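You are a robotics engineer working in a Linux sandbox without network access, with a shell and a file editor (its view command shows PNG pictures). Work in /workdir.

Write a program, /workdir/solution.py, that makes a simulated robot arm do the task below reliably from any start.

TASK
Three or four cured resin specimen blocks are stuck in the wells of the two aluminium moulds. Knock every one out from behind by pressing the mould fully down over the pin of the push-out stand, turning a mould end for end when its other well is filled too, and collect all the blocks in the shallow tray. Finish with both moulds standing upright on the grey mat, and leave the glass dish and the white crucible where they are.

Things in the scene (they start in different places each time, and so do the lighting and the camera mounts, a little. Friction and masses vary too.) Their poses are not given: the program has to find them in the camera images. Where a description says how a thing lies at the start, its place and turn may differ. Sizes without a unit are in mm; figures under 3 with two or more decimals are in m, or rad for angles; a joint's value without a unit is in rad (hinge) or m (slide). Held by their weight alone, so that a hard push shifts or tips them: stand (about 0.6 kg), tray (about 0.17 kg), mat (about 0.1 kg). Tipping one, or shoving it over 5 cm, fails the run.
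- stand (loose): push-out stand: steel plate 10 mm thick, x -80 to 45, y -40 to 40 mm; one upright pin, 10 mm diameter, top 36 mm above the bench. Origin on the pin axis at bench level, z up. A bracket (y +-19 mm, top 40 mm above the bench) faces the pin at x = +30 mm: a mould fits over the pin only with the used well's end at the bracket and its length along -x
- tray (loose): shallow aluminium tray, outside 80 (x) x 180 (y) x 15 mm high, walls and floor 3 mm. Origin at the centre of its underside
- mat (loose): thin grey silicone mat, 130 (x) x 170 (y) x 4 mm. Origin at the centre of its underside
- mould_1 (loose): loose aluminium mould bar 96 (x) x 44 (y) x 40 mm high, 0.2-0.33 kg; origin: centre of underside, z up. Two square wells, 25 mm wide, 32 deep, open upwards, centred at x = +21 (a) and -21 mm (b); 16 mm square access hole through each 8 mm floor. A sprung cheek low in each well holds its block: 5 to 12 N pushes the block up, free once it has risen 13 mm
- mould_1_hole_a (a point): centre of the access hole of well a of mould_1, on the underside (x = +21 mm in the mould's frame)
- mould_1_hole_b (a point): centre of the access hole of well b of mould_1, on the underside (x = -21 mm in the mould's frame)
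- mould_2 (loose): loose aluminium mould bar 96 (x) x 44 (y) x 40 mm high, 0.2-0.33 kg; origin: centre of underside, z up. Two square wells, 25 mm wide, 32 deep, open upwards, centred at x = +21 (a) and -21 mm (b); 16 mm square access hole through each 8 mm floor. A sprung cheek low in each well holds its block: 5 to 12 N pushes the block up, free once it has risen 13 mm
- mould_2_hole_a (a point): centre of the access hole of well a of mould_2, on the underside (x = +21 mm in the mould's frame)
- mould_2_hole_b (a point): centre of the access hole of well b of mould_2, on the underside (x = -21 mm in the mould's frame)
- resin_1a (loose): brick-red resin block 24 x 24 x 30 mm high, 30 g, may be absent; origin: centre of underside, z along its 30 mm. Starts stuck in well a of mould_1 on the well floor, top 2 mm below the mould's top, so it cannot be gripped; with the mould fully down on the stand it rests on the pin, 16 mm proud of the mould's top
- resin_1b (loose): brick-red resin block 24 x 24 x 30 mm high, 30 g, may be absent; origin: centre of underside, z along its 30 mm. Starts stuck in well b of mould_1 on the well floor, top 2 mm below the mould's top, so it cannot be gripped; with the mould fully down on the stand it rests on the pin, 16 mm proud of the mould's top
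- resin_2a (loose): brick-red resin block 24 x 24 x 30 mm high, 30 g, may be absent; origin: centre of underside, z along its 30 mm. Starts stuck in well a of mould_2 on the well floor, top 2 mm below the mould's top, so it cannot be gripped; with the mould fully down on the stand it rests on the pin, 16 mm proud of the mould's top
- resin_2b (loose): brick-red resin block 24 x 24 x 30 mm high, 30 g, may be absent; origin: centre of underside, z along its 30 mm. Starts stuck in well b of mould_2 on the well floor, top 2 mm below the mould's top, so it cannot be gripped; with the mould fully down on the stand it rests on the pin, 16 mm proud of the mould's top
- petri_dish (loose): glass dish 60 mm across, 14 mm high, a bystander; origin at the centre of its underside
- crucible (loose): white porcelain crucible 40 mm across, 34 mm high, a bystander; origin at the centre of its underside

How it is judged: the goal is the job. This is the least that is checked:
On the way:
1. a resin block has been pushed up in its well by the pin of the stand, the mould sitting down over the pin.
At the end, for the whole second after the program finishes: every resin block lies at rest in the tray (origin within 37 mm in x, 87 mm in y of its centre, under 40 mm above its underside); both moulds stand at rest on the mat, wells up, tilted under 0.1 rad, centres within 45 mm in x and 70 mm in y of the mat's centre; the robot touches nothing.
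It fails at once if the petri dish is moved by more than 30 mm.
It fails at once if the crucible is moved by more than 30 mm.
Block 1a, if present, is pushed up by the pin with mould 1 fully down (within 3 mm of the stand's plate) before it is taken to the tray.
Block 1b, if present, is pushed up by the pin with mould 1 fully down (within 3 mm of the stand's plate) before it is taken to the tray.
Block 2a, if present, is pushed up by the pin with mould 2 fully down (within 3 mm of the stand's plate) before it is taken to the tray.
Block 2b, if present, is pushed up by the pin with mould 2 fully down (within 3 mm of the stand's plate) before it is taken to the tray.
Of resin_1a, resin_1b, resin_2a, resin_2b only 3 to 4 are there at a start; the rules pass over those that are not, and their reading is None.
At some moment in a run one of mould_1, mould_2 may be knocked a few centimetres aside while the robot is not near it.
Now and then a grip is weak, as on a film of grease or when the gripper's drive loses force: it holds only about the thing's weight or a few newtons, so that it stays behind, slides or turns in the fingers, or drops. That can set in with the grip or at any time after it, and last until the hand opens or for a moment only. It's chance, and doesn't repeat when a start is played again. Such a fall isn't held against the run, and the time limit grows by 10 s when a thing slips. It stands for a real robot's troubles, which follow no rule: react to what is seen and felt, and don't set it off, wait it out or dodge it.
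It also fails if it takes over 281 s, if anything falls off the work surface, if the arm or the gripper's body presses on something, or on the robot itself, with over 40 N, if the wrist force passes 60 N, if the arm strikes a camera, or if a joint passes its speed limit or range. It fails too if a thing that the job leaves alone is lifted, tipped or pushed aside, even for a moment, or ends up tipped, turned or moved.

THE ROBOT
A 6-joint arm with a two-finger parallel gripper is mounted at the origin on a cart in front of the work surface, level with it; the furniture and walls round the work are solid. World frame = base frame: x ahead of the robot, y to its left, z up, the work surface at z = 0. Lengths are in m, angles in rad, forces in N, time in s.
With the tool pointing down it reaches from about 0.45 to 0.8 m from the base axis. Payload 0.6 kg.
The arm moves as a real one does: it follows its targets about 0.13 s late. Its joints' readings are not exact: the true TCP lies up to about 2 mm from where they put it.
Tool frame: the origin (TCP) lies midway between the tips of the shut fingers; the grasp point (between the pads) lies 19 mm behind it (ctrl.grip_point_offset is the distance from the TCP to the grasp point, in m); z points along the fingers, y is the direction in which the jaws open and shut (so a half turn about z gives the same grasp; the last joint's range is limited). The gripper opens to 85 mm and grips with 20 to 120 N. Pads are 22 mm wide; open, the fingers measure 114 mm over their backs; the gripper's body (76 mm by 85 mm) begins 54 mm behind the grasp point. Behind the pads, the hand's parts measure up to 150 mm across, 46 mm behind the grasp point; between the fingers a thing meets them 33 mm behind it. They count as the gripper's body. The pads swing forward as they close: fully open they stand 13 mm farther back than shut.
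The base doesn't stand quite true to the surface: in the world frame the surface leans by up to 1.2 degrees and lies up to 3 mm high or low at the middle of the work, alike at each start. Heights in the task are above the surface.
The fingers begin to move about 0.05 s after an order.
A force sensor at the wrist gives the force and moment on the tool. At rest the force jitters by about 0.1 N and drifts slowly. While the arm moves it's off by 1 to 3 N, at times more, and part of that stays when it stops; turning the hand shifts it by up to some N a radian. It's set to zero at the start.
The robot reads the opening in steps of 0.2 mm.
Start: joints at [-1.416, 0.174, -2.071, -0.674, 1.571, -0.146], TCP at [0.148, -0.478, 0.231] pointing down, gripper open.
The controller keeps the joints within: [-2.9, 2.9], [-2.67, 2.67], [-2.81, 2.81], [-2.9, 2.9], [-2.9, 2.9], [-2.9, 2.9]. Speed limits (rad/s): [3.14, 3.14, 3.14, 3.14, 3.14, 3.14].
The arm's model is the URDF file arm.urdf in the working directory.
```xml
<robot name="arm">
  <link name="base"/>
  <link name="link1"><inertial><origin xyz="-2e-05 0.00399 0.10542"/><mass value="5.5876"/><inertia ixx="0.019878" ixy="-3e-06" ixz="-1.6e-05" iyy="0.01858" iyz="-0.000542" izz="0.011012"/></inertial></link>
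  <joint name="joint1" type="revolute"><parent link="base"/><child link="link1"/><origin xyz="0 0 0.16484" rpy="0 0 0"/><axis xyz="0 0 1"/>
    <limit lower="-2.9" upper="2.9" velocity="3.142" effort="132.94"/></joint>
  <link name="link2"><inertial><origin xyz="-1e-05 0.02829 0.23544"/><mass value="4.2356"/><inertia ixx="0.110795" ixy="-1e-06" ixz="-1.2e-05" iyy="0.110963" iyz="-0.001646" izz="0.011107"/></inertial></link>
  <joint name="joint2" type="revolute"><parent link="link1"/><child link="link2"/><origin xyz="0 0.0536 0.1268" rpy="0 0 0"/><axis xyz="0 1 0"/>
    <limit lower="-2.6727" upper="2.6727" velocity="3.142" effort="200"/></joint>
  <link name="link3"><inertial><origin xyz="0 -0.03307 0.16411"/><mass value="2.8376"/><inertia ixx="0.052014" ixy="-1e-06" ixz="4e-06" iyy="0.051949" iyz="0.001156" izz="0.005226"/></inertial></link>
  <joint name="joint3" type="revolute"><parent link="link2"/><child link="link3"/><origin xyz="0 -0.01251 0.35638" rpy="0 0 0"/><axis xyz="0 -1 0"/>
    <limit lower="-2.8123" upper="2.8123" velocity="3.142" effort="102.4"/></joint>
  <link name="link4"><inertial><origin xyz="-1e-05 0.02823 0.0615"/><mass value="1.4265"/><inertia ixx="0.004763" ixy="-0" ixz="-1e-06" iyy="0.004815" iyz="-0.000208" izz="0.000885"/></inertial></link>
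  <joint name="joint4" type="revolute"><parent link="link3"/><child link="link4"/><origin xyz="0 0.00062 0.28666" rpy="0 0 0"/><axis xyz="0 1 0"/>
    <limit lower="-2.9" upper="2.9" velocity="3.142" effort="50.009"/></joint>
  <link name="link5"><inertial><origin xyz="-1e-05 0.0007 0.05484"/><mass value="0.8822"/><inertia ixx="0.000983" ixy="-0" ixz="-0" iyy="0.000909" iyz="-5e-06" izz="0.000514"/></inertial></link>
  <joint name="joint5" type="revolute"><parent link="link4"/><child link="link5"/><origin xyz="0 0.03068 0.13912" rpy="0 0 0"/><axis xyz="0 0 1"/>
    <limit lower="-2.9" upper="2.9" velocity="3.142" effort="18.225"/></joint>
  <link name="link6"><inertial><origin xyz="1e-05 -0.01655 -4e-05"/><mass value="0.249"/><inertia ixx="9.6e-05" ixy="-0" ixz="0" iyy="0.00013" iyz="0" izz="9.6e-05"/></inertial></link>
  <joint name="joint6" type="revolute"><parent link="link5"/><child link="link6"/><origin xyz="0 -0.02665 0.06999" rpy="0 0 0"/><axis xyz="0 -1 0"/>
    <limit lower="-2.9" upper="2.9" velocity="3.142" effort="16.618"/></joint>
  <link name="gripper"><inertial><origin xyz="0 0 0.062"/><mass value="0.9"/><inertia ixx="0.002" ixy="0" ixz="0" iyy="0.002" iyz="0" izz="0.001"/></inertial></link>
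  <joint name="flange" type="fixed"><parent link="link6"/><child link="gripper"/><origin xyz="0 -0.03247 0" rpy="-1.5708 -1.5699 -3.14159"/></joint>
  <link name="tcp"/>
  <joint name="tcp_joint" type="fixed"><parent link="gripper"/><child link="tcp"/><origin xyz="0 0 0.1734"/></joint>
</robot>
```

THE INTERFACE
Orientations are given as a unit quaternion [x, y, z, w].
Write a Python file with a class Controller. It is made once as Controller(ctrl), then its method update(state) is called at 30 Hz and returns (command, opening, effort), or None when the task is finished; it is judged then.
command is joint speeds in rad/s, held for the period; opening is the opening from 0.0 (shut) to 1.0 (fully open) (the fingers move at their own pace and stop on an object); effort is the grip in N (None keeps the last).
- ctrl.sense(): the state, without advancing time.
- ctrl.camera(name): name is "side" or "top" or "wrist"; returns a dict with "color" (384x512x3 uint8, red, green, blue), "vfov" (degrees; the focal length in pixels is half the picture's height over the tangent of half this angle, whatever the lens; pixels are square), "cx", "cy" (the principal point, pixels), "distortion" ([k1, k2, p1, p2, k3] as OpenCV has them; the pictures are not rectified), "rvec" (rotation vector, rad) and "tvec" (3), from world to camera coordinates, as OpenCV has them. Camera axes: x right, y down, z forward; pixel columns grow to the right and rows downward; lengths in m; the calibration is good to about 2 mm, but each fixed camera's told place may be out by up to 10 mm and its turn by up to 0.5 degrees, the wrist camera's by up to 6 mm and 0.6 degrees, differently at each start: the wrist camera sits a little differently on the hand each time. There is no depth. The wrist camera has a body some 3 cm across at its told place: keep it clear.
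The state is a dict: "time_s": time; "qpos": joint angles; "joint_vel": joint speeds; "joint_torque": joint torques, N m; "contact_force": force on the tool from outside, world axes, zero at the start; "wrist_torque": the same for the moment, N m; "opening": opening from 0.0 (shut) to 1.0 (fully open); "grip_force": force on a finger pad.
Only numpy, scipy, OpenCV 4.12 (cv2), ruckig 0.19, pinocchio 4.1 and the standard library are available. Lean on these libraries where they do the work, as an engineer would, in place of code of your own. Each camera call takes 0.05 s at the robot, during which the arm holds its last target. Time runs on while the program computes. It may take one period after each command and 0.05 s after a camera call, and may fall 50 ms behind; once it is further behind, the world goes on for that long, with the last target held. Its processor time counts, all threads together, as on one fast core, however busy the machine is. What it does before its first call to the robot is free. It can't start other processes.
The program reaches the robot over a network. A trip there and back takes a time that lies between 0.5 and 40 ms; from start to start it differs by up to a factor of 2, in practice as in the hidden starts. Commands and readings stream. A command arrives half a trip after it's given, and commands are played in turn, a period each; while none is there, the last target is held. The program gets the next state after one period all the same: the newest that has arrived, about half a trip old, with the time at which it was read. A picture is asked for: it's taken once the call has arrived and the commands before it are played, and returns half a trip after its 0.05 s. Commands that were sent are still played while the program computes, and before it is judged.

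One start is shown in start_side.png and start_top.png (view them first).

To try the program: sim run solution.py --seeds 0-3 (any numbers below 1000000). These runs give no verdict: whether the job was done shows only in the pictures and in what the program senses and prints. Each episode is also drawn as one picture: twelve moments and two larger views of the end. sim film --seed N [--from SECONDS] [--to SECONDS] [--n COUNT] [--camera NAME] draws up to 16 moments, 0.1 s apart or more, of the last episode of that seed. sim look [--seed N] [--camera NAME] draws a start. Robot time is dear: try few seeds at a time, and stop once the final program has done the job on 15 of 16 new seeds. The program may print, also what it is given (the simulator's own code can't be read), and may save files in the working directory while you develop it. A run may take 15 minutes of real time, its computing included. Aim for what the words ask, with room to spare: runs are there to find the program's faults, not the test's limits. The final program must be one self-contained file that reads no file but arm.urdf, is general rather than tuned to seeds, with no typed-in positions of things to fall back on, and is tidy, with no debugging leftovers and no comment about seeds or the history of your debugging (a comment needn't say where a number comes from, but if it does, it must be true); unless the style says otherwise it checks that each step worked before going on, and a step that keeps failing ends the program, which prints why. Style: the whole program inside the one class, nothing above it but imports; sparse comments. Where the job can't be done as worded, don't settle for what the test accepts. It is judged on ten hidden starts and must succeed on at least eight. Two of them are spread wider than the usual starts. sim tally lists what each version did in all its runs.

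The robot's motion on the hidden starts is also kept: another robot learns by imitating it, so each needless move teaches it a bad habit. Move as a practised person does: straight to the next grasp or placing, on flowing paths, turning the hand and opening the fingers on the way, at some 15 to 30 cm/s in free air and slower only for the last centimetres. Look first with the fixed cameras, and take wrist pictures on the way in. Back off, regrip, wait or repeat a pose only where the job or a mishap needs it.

View /workdir/start_side.png

View /workdir/start_top.png

```bash
cd /workdir; ls -la; sim --help; sim run --help; sim look --help; sim film --help; nproc; python -V; cat arm.urdf | head -50
```

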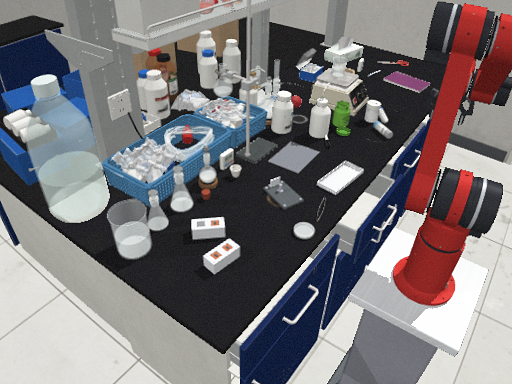

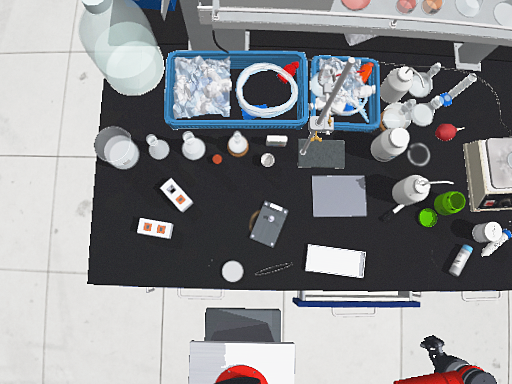

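```text
total 684
drwxr-xr-x  3 agent agent   4096 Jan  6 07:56 .
drwxr-xr-x 23 root  root    4096 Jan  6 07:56 ..
-rw-r--r--  1 agent agent   3061 Jan  1  1970 arm.urdf
drwxr-xr-x  2 agent agent   4096 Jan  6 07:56 pics
-rw-r--r--  1 agent agent 367972 Jan  1  1970 start_side.png
-rw-r--r--  1 agent agent 313203 Jan  1  1970 start_top.png
usage: sim [-h] {run,look,film,tally} ...

positional arguments:
  {run,look,film,tally}

options:
  -h, --help            show this help message and exit
usage: sim run [-h] [--seeds SEEDS] [--film] program

positional arguments:
  program

options:
  -h, --help     show this help message and exit
  --seeds SEEDS
  --film
usage: sim look [-h] [--seed SEED] [--camera CAMERA]

options:
  -h, --help       show this help message and exit
  --seed SEED
  --camera CAMERA
usage: sim film [-h] [--seed SEED] [--from START] [--to STOP] [--n N]
                [--camera CAMERA]

options:
  -h, --help       show this help message and exit
  --seed SEED
  --from START
  --to STOP
  --n N
  --camera CAMERA
4
Python 3.13.15
<robot name="arm">
  <link name="base"/>
  <link name="link1"><inertial><origin xyz="-2e-05 0.00399 0.10542"/><mass value="5.5876"/><inertia ixx="0.019878" ixy="-3e-06" ixz="-1.6e-05" iyy="0.01858" iyz="-0.000542" izz="0.011012"/></inertial></link>
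  <joint name="joint1" type="revolute"><parent link="base"/><child link="link1"/><origin xyz="0 0 0.16484" rpy="0 0 0"/><axis xyz="0 0 1"/>
    <limit lower="-2.9" upper="2.9" velocity="3.142" effort="132.94"/></joint>
  <link name="link2"><inertial><origin xyz="-1e-05 0.02829 0.23544"/><mass value="4.2356"/><inertia ixx="0.110795" ixy="-1e-06" ixz="-1.2e-05" iyy="0.110963" iyz="-0.001646" izz="0.011107"/></inertial></link>
  <joint name="joint2" type="revolute"><parent link="link1"/><child link="link2"/><origin xyz="0 0.0536 0.1268" rpy="0 0 0"/><axis xyz="0 1 0"/>
    <limit lower="-2.6727" upper="2.6727" velocity="3.142" effort="200"/></joint>
  <link name="link3"><inertial><origin xyz="0 -0.03307 0.16411"/><mass value="2.8376"/><inertia ixx="0.052014" ixy="-1e-06" ixz="4e-06" iyy="0.051949" iyz="0.001156" izz="0.005226"/></inertial></link>
  <joint name="joint3" type="revolute"><parent link="link2"/><child link="link3"/><origin xyz="0 -0.01251 0.35638" rpy="0 0 0"/><axis xyz="0 -1 0"/>
    <limit lower="-2.8123" upper="2.8123" velocity="3.142" effort="102.4"/></joint>
  <link name="link4"><inertial><origin xyz="-1e-05 0.02823 0.0615"/><mass value="1.4265"/><inertia ixx="0.004763" ixy="-0" ixz="-1e-06" iyy="0.004815" iyz="-0.000208" izz="0.000885"/></inertial></link>
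  <joint name="joint4" type="revolute"><parent link="link3"/><child link="link4"/><origin xyz="0 0.00062 0.28666" rpy="0 0 0"/><axis xyz="0 1 0"/>
    <limit lower="-2.9" upper="2.9" velocity="3.142" effort="50.009"/></joint>
  <link name="link5"><inertial><origin xyz="-1e-05 0.0007 0.05484"/><mass value="0.8822"/><inertia ixx="0.000983" ixy="-0" ixz="-0" iyy="0.000909" iyz="-5e-06" izz="0.000514"/></inertial></link>
  <joint name="joint5" type="revolute"><parent link="link4"/><child link="link5"/><origin xyz="0 0.03068 0.13912" rpy="0 0 0"/><axis xyz="0 0 1"/>
    <limit lower="-2.9" upper="2.9" velocity="3.142" effort="18.225"/></joint>
  <link name="link6"><inertial><origin xyz="1e-05 -0.01655 -4e-05"/><mass value="0.249"/><inertia ixx="9.6e-05" ixy="-0" ixz="0" iyy="0.00013" iyz="0" izz="9.6e-05"/></inertial></link>
  <joint name="joint6" type="revolute"><parent link="link5"/><child link="link6"/><origin xyz="0 -0.02665 0.06999" rpy="0 0 0"/><axis xyz="0 -1 0"/>
    <limit lower="-2.9" upper="2.9" velocity="3.142" effort="16.618"/></joint>
  <link name="gripper"><inertial><origin xyz="0 0 0.062"/><mass value="0.9"/><inertia ixx="0.002" ixy="0" ixz="0" iyy="0.002" iyz="0" izz="0.001"/></inertial></link>
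  <joint name="flange" type="fixed"><parent link="link6"/><child link="gripper"/><origin xyz="0 -0.03247 0" rpy="-1.5708 -1.5699 -3.14159"/></joint>
  <link name="tcp"/>
  <joint name="tcp_joint" type="fixed"><parent link="gripper"/><child link="tcp"/><origin xyz="0 0 0.1734"/></joint>
</robot>
```

```bash
cd /workdir; for s in 1 2 3 4 5 6; do sim look --seed $s --camera top; done; sim look --seed 1 --camera wrist; sim look --seed 1 --camera side; sim look --seed 1; ls pics; sim tally
```

```text
picture: /workdir/pics/look_1.png
picture: /workdir/pics/look_2.png
picture: /workdir/pics/look_3.png
picture: /workdir/pics/look_4.png
picture: /workdir/pics/look_5.png
picture: /workdir/pics/look_6.png
picture: /workdir/pics/look_7.png
picture: /workdir/pics/look_8.png
picture: /workdir/pics/look_9.png
look_1.png
look_2.png
look_3.png
look_4.png
look_5.png
look_6.png
look_7.png
look_8.png
look_9.png
no runs yet
```

```bash
cd /workdir; python -c "
import cv2,numpy as np
I=[cv2.imread(f'pics/look_{i}.png') for i in range(1,10)]
print([i.shape for i in I])
cv2.imwrite('m.png',np.vstack([np.hstack(I[0:2]),np.hstack(I[2:4]),np.hstack(I[4:6])]))
"
```

View /workdir/m.png

View /workdir/pics/look_7.png

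View /workdir/pics/look_9.png

```text
[(384, 512, 3), (384, 512, 3), (384, 512, 3), (384, 512, 3), (384, 512, 3), (384, 512, 3), (384, 512, 3), (384, 512, 3), (384, 512, 3)]
```

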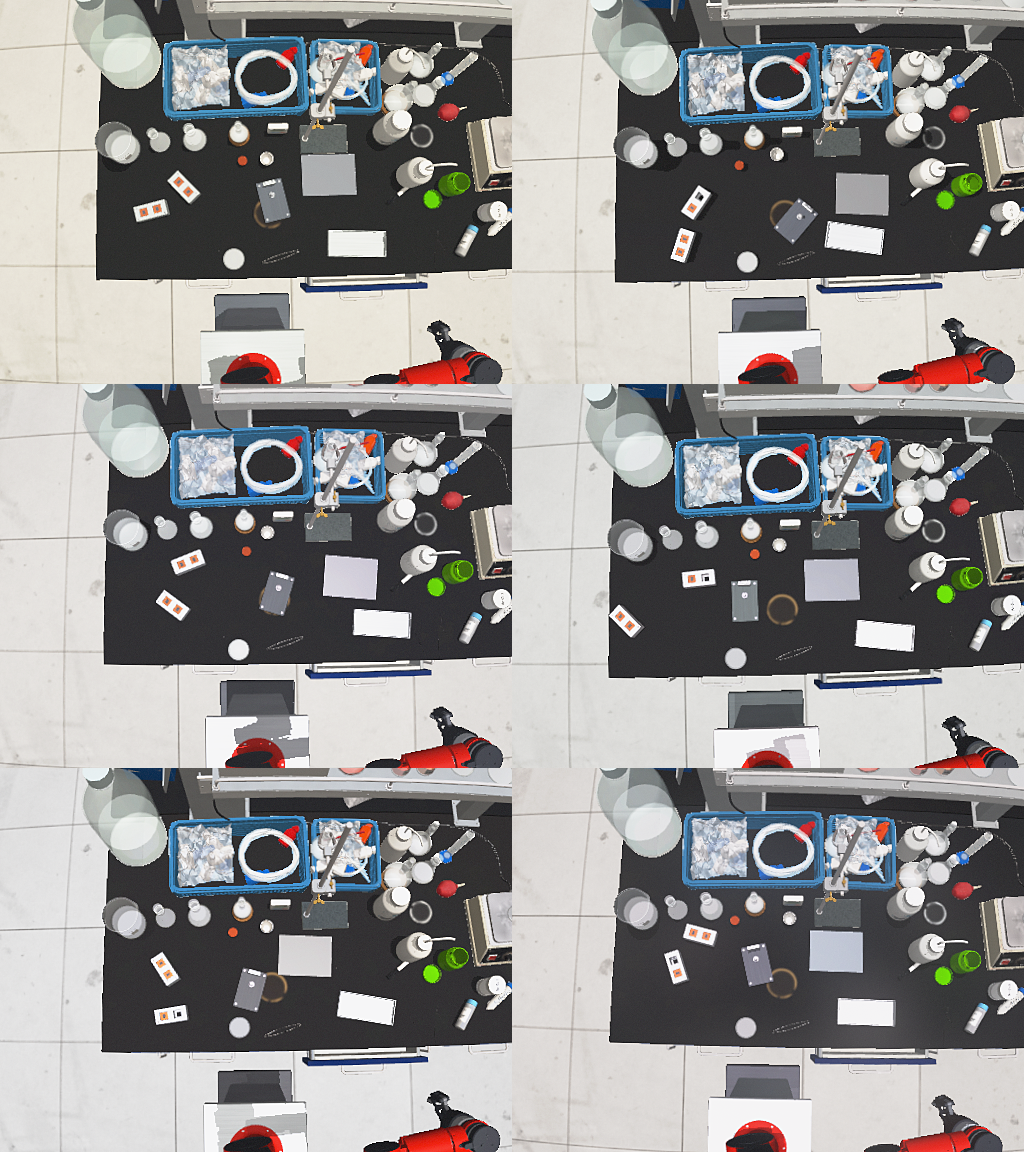

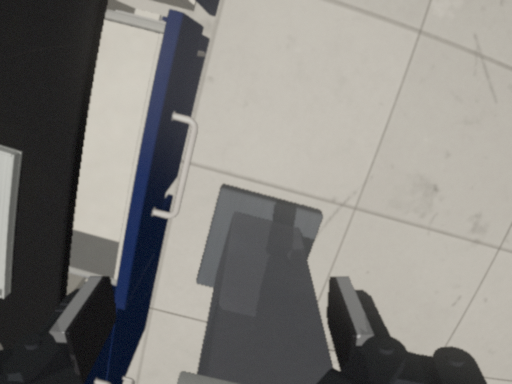

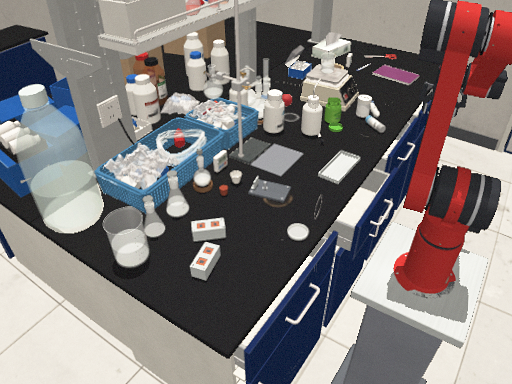

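```bash
cd /workdir; mkdir -p dev data; cat > dev/probe0.py <<'E'
import numpy as np, pickle, time, os
class Controller:
    def __init__(s, ctrl):
        s.c=ctrl
        print([a for a in dir(ctrl) if not a.startswith('_')], ctrl.grip_point_offset, os.getcwd())
    def update(s, st):
        d={n:s.c.camera(n) for n in ('top','side','wrist')}
        d['st']=st
        k=len([f for f in os.listdir('/workdir/data') if f.startswith('start')])
        pickle.dump(d,open(f'/workdir/data/start_{k}_{os.getpid()}.pkl','wb'))
        print(st)
        for n in ('top','side','wrist'): print(n,{k:v for k,v in d[n].items() if k!='color'})
        return None
E
sim run dev/probe0.py --seeds 1-2; ls data
```

```text
seed 1: ran (1.46 s)
  peaks (forces smoothed over 0.04 s; joint_speed as a share of its limit): {'wrist_N': 0.05, 'joint_speed': 0.0}
  printed:
    ['Unreachable', 'camera', 'grip_point_offset', 'sense'] 0.0187 /workdir
    {'time_s': 0.0, 'qpos': array([-1.4163293 ,  0.1737242 , -2.0801146 , -0.66856315,  1.57077486,
           -0.14619263]), 'joint_vel': array([ 0.00076117, -0.00030019, -0.00063284, -0.00083382,  0.00092866,
            0.00047585]), 'joint_torque': array([ 1.25718996e-01, -2.41088520e+01,  1.58666895e+01, -4.68309844e+00,
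            3.36307005e-02,  1.94664079e-02]), 'contact_force': array([0., 0., 0.]), 'wrist_torque': array([0.00621755, 0.0041448 , 0.00234284]), 'grip_force': 0.0, 'opening': 1.0008196721311475}
    top {'vfov': 47.71840250248131, 'cx': 253.78963621694717, 'cy': 193.1048009999778, 'distortion': array([-0.13087055,  0.        ,  0.        ,  0.        ,  0.        ]), 'rvec': array([ 2.14697314, -2.1891604 ,  0.09904181]), 'tvec': array([0.00916877, 0.56209312, 1.29308752])}
    side {'vfov': 49.975483791522265, 'cx': 254.8945982469071, 'cy': 188.9614241831792, 'distortion': array([-0.11998975,  0.        ,  0.        ,  0.        ,  0.        ]), 'rvec': array([ 0.76068005, -2.52195598,  1.1936872 ]), 'tvec': array([0.4609688 , 0.23893915, 1.10451611])}
    wrist {'vfov': 53.30040173998113, 'cx': 255.07122700346036, 'cy': 194.90761574457045, 'distortion': array([-0.13212834,  0.        ,  0.        ,  0.        ,  0.        ]), 'rvec': array([-0.45613124,  3.01291882,  0.52644335]), 'tvec': array([-0.01047187,  0.42237503,  0.54345036])}
seed 2: ran (1.46 s)
  peaks (forces smoothed over 0.04 s; joint_speed as a share of its limit): {'wrist_N': 0.05, 'joint_speed': 0.0}
  printed:
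    ['Unreachable', 'camera', 'grip_point_offset', 'sense'] 0.0187 /workdir
    {'time_s': 0.0, 'qpos': array([-1.41630933,  0.1737247 , -2.08010506, -0.66854977,  1.57075872,
           -0.14618073]), 'joint_vel': array([ 0.00068078, -0.00070265,  0.00032754, -0.00057442,  0.00061631,
           -0.00056058]), 'joint_torque': array([ 1.21268222e-01, -2.41272485e+01,  1.58555446e+01, -4.68661386e+00,
            1.24622139e-02, -1.50018849e-02]), 'contact_force': array([0., 0., 0.]), 'wrist_torque': array([-9.54465003e-05,  9.03274683e-04,  6.81153524e-04]), 'grip_force': 0.0, 'opening': 1.0008196721311475}
    top {'vfov': 47.71840250248131, 'cx': 253.78963621694717, 'cy': 193.1048009999778, 'distortion': array([-0.13087055,  0.        ,  0.        ,  0.        ,  0.        ]), 'rvec': array([ 2.11871198, -2.18543822,  0.11315257]), 'tvec': array([0.01715449, 0.58506118, 1.31449625])}
    side {'vfov': 49.975483791522265, 'cx': 254.8945982469071, 'cy': 188.9614241831792, 'distortion': array([-0.11998975,  0.        ,  0.        ,  0.        ,  0.        ]), 'rvec': array([ 0.77740448, -2.48919579,  1.17614117]), 'tvec': array([0.50286032, 0.24567242, 1.07908436])}
    wrist {'vfov': 53.30040173998113, 'cx': 255.07122700346036, 'cy': 194.90761574457045, 'distortion': array([-0.13212834,  0.        ,  0.        ,  0.        ,  0.        ]), 'rvec': array([-0.45613124,  3.01291882,  0.52644335]), 'tvec': array([-0.01047229,  0.42238805,  0.54344329])}
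2 run
start_0_1028.pkl
start_1_1027.pkl
```

```bash
cd /workdir; cat > dev/a0.py <<'E'
import pickle,glob,numpy as np,cv2,pinocchio as pin
np.set_printoptions(precision=4,suppress=True)
m=pin.buildModelFromUrdf('arm.urdf');D=m.createData();fid=m.getFrameId('tcp')
def fk(q):
    pin.framesForwardKinematics(m,D,q);return D.oMf[fid].homogeneous.copy()
print(fk(np.array([-1.416, 0.174, -2.071, -0.674, 1.571, -0.146])))
out=[]
for f in sorted(glob.glob('data/start*')):
    d=pickle.load(open(f,'rb'))
    T=fk(d['st']['qpos']);print(T)
    for n in('top','side','wrist'):
        c=d[n];E=np.eye(4);E[:3,:3]=cv2.Rodrigues(c['rvec'])[0];E[:3,3]=c['tvec']
        W=np.linalg.inv(E)
        print(n,W[:3,3]); 
        if n=='wrist':print(np.linalg.inv(T)@W)
        else:
            fl=192/np.tan(np.radians(c['vfov'])/2);K=np.array([[fl,0,c['cx']],[0,fl,c['cy']],[0,0,1]])
            xs=np.arange(1.0,.3,-.001);ys=np.arange(.55,-.65,-.001)
            Y,X=np.meshgrid(ys,xs);P=np.stack([X,Y,0*X],-1).reshape(-1,3)
            uv=cv2.projectPoints(P,c['rvec'],c['tvec'],K,c['distortion'])[0].reshape(*X.shape,2).astype('f4')
            im=cv2.remap(c['color'][...,::-1],uv[...,0],uv[...,1],cv2.INTER_CUBIC)
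            for x in np.arange(.4,1,.1): cv2.putText(im,f'{x:.1f}',(0,int((1-x)*1000)),0,.5,(0,0,255))
            for y in np.arange(-.6,.55,.1): cv2.putText(im,f'|{y:.1f}',(int((.55-y)*1000),690),0,.5,(0,0,255))
            out.append(im)
cv2.imwrite('m.png',np.vstack(out[:2]))
E
python dev/a0.py
```

View /workdir/m.png

```text
[[ 0.2954 -0.9554  0.0002  0.1478]
 [-0.9554 -0.2954  0.0002 -0.4776]
 [-0.0002 -0.0002 -1.      0.2311]
 [ 0.      0.      0.      1.    ]]
[[ 0.2953 -0.9554 -0.0023  0.1469]
 [-0.9553 -0.2953  0.0143 -0.4727]
 [-0.0143 -0.0021 -0.9999  0.2262]
 [ 0.      0.      0.      1.    ]]
top [ 0.4232 -0.0188  1.3751]
side [-0.0004  0.8374  0.8811]
wrist [ 0.1611 -0.5589  0.3682]
[[ 0.0004 -0.9456 -0.3253  0.0845]
 [ 1.      0.0004 -0.0001  0.0115]
 [ 0.0002 -0.3253  0.9456 -0.1432]
 [ 0.      0.      0.      1.    ]]
[[ 0.2953 -0.9554 -0.0022  0.1469]
 [-0.9553 -0.2953  0.0143 -0.4727]
 [-0.0143 -0.0021 -0.9999  0.2262]
 [ 0.      0.      0.      1.    ]]
top [ 0.4331 -0.0091  1.3418]
side [-0.0066  0.84    0.8854]
wrist [ 0.1611 -0.5589  0.3682]
[[ 0.0004 -0.9456 -0.3253  0.0845]
 [ 1.      0.0004 -0.0001  0.0115]
 [ 0.0002 -0.3253  0.9456 -0.1432]
 [ 0.      0.      0.      1.    ]]
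```

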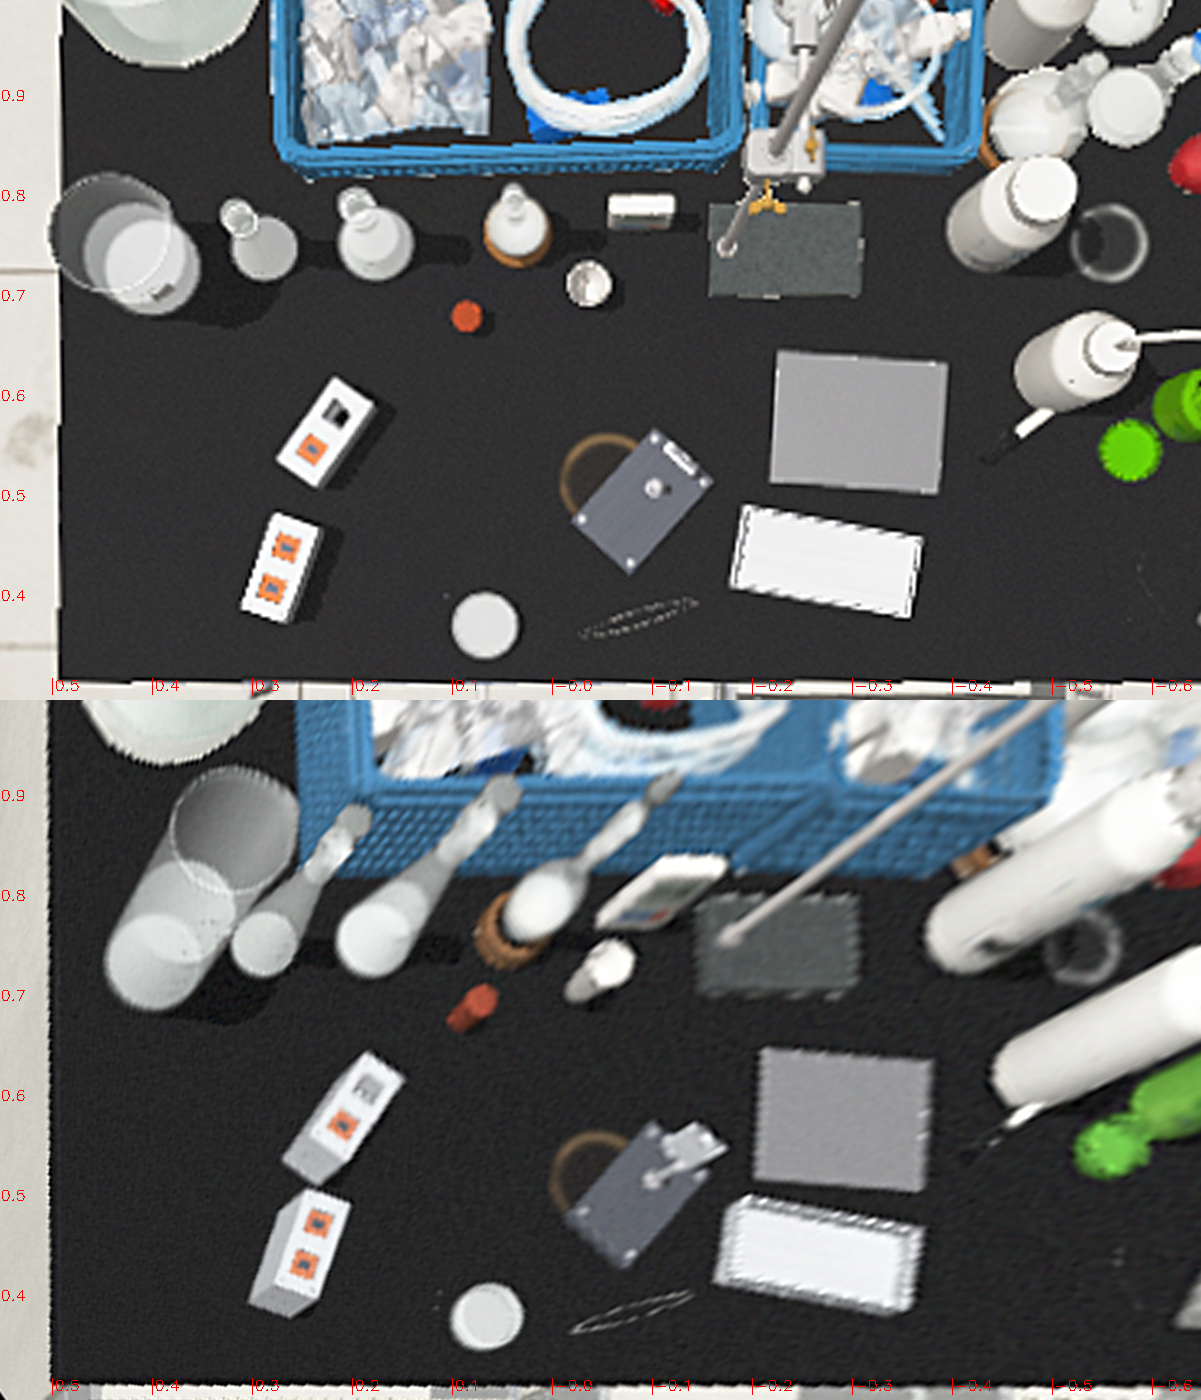

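```bash
cd /workdir; mkdir -p looks; for s in $(seq 10 41); do p=$(sim look --seed $s --camera top | awk '{print $2}'); mv $p looks/top_$s.png; done; python -c "
import cv2,numpy as np
I=[cv2.imread(f'looks/top_{i}.png')[105:305,80:460] for i in range(10,42)]
cv2.imwrite('m.png',np.vstack([np.hstack(I[i:i+4]) for i in range(0,32,4)]))
a=cv2.imread('start_side.png')[0:290,90:420]
cv2.imwrite('m2.png',cv2.resize(a,None,fx=4,fy=4,interpolation=cv2.INTER_CUBIC))
"
```

View /workdir/m.png

View /workdir/m2.png

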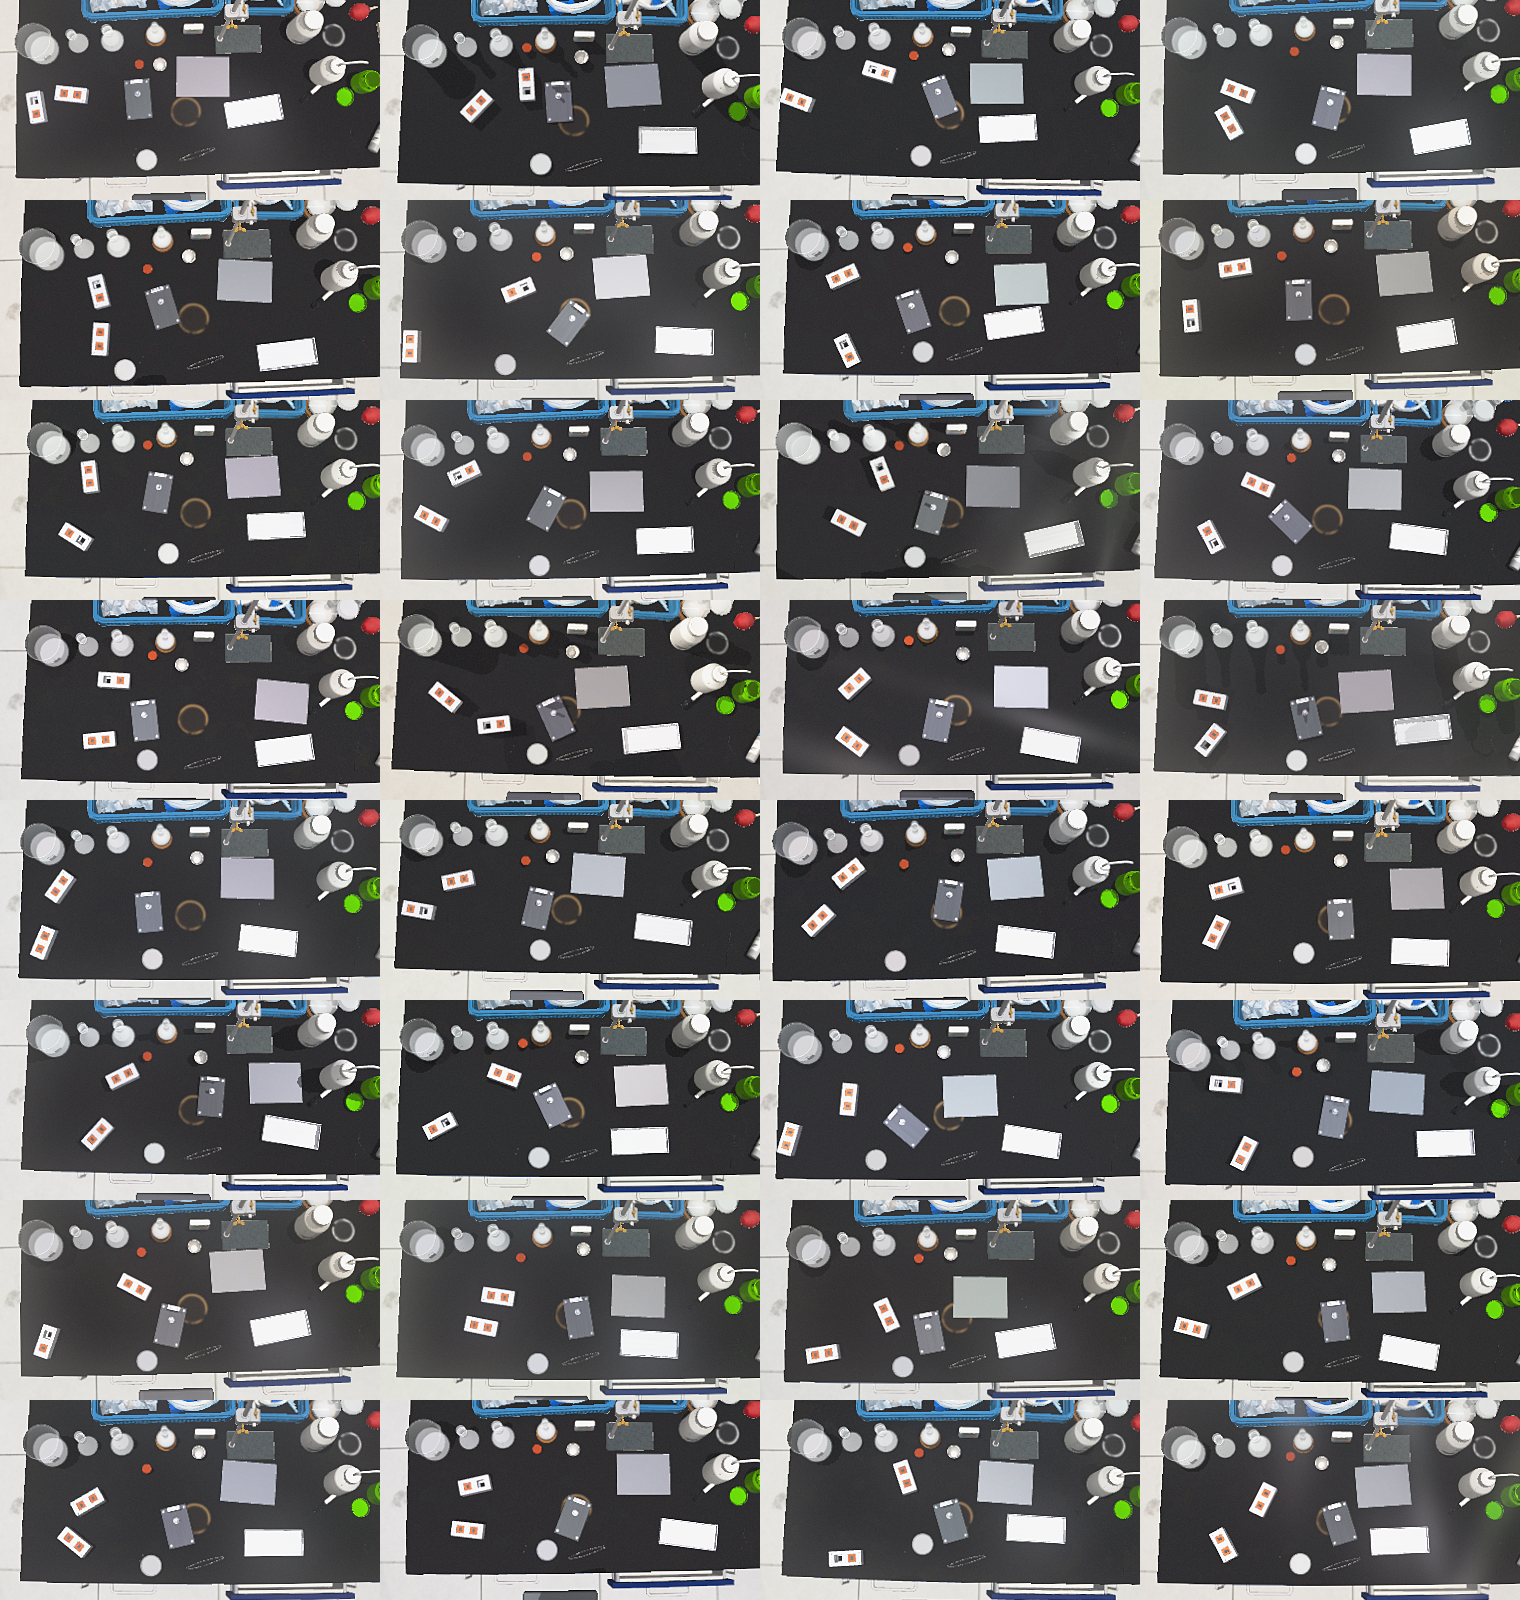

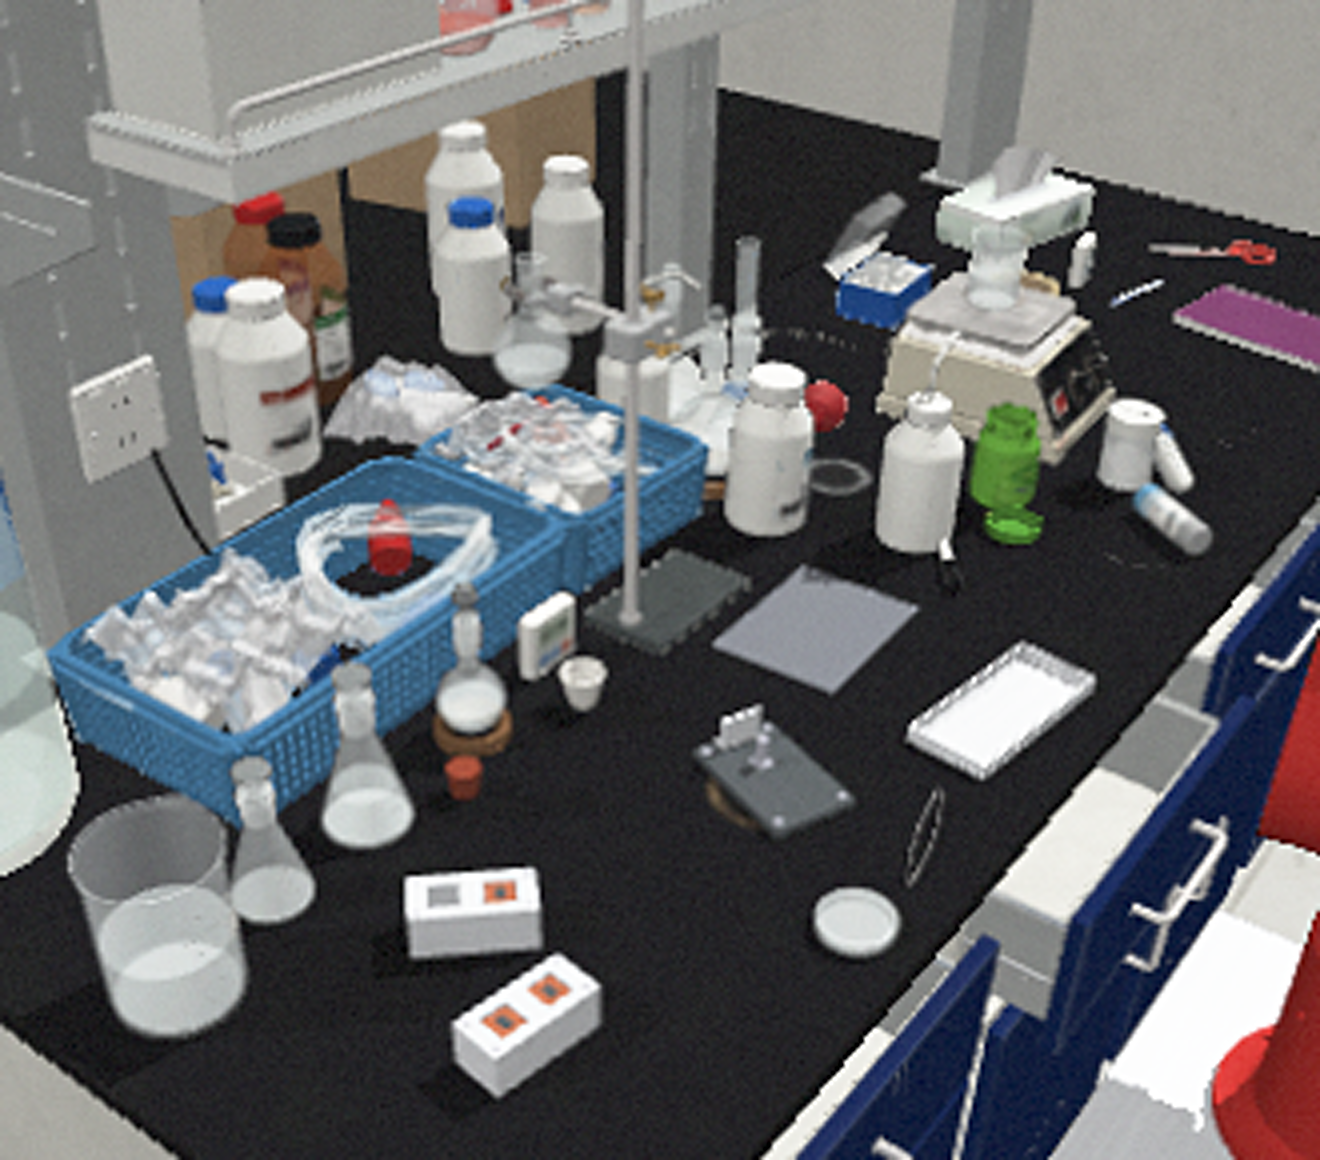

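```bash
cd /workdir; cat > dev/probe1.py <<'E'
import numpy as np, pickle, cv2, pinocchio as pin, ruckig
class Controller:
    def __init__(s, ctrl):
        s.c=ctrl; s.m=pin.buildModelFromUrdf('arm.urdf'); s.D=s.m.createData(); s.f=s.m.getFrameId('tcp')
        s.g=s.run(); s.log=[]; s.pics=[]; s.open=1.; s.eff=40; s.q=None
    def fk(s,q):
        pin.framesForwardKinematics(s.m,s.D,q); return s.D.oMf[s.f].copy()
    def ik(s,p,q):
        c,n=np.cos(p[3]),np.sin(p[3]); G=pin.SE3(np.array([[c,n,0],[n,-c,0],[0,0,-1.]]),np.array(p[:3])); q=q.copy()
        for _ in range(4):
            e=pin.log6(s.fk(q).inverse()*G).vector
            q+=np.linalg.solve(pin.computeFrameJacobian(s.m,s.D,q,s.f),e)
        return q
    def update(s,st):
        s.st=st
        if s.q is None:
            s.q=st['qpos'].copy(); T=s.fk(s.q); s.p=np.r_[T.translation,np.arctan2(T.rotation[1,0],T.rotation[0,0])]
        try: next(s.g)
        except StopIteration:
            pickle.dump((s.log,s.pics),open('/workdir/data/probe1.pkl','wb')); return None
        q=s.ik(s.p,s.q); v=np.clip((q-s.q)*30,-2,2); s.q=s.q+v/30
        s.log.append(dict(st,qc=s.q.copy(),p=s.p.copy()))
        return v,s.open,s.eff
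    def pic(s):
        d=s.c.camera('wrist'); d['st']=s.st; d['after']=s.c.sense(); s.pics.append(d)
    def go(s,p,v=.25,pics=()):
        o=ruckig.Ruckig(4,1/30);i=ruckig.InputParameter(4);out=ruckig.OutputParameter(4)
        i.current_position=s.p;i.target_position=p;i.max_velocity=[v,v,v,1.8];i.max_acceleration=[.8,.8,.8,5];i.max_jerk=[6,6,6,40]
        k=0
        while True:
            r=o.update(i,out);s.p=np.array(out.new_position);out.pass_to_input(i);k+=1
            if k in pics:s.pic()
            yield
            if r!=ruckig.Result.Working:break
    def wait(s,n):
        for _ in range(n):yield
    def run(s):
        yield from s.wait(5)
        yield from s.go([.5,-.09,.14,-.73],pics=(30,45,55))
        yield from s.wait(15); s.pic()
        yield from s.go([.5,-.09,.08,-.73]);yield from s.wait(15); s.pic()
        yield from s.go([.56,.228,.12,-.6],pics=(15,30,40))
        yield from s.wait(15); s.pic()
        yield from s.go([.56,.228,.06,-.6]);yield from s.wait(15); s.pic()
        yield from s.go([.56,.228,.02,-.6]);yield from s.wait(15); s.pic()
        s.open=0;yield from s.wait(30); s.pic()
        yield from s.go([.56,.228,.08,-.6]);yield from s.wait(15); s.pic()
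        yield from s.go([.44,-.04,.09,-.73],pics=(20,));yield from s.wait(15); s.pic()
        yield from s.go([.485,-.085,.07,-.73]);yield from s.wait(15); s.pic()
        yield from s.go([.56,.228,.07,-.6]);yield from s.go([.56,.228,.024,-.6]);yield from s.wait(15)
        f0=s.st['contact_force'][2]
        while s.st['contact_force'][2]-f0<12 and s.p[2]>.01:
            s.p[2]-=.005/30; yield
        yield from s.wait(15)
        s.open=1;yield from s.wait(30)
        yield from s.go([.56,.228,.1,-.6]);
        yield from s.go([.56,.228,.1,-2.45]);yield from s.wait(15); s.pic()
        s.open=.5;yield from s.wait(20); s.pic()
        s.open=0;yield from s.wait(20); s.pic()
E
sim run dev/probe1.py --seeds 2; python -c "
import pickle,cv2,numpy as np
l,p=pickle.load(open('data/probe1.pkl','rb'))
I=[d['color'][...,::-1] for d in p]
while len(I)%3:I.append(I[0]*0)
cv2.imwrite('m.png',np.vstack([np.hstack(I[i:i+3]) for i in range(0,12,3)]))
cv2.imwrite('m2.png',np.vstack([np.hstack(I[i:i+3]) for i in range(12,len(I),3)]))
"
```

View /workdir/m.png

View /workdir/m2.png

```text
seed 2: ran (25.87 s)
  peaks (forces smoothed over 0.04 s; joint_speed as a share of its limit): {'wrist_N': 10.63, 'joint_speed': 0.57}
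seed 2 drawn, picture: /workdir/pics/film_3_2.png
1 run
```

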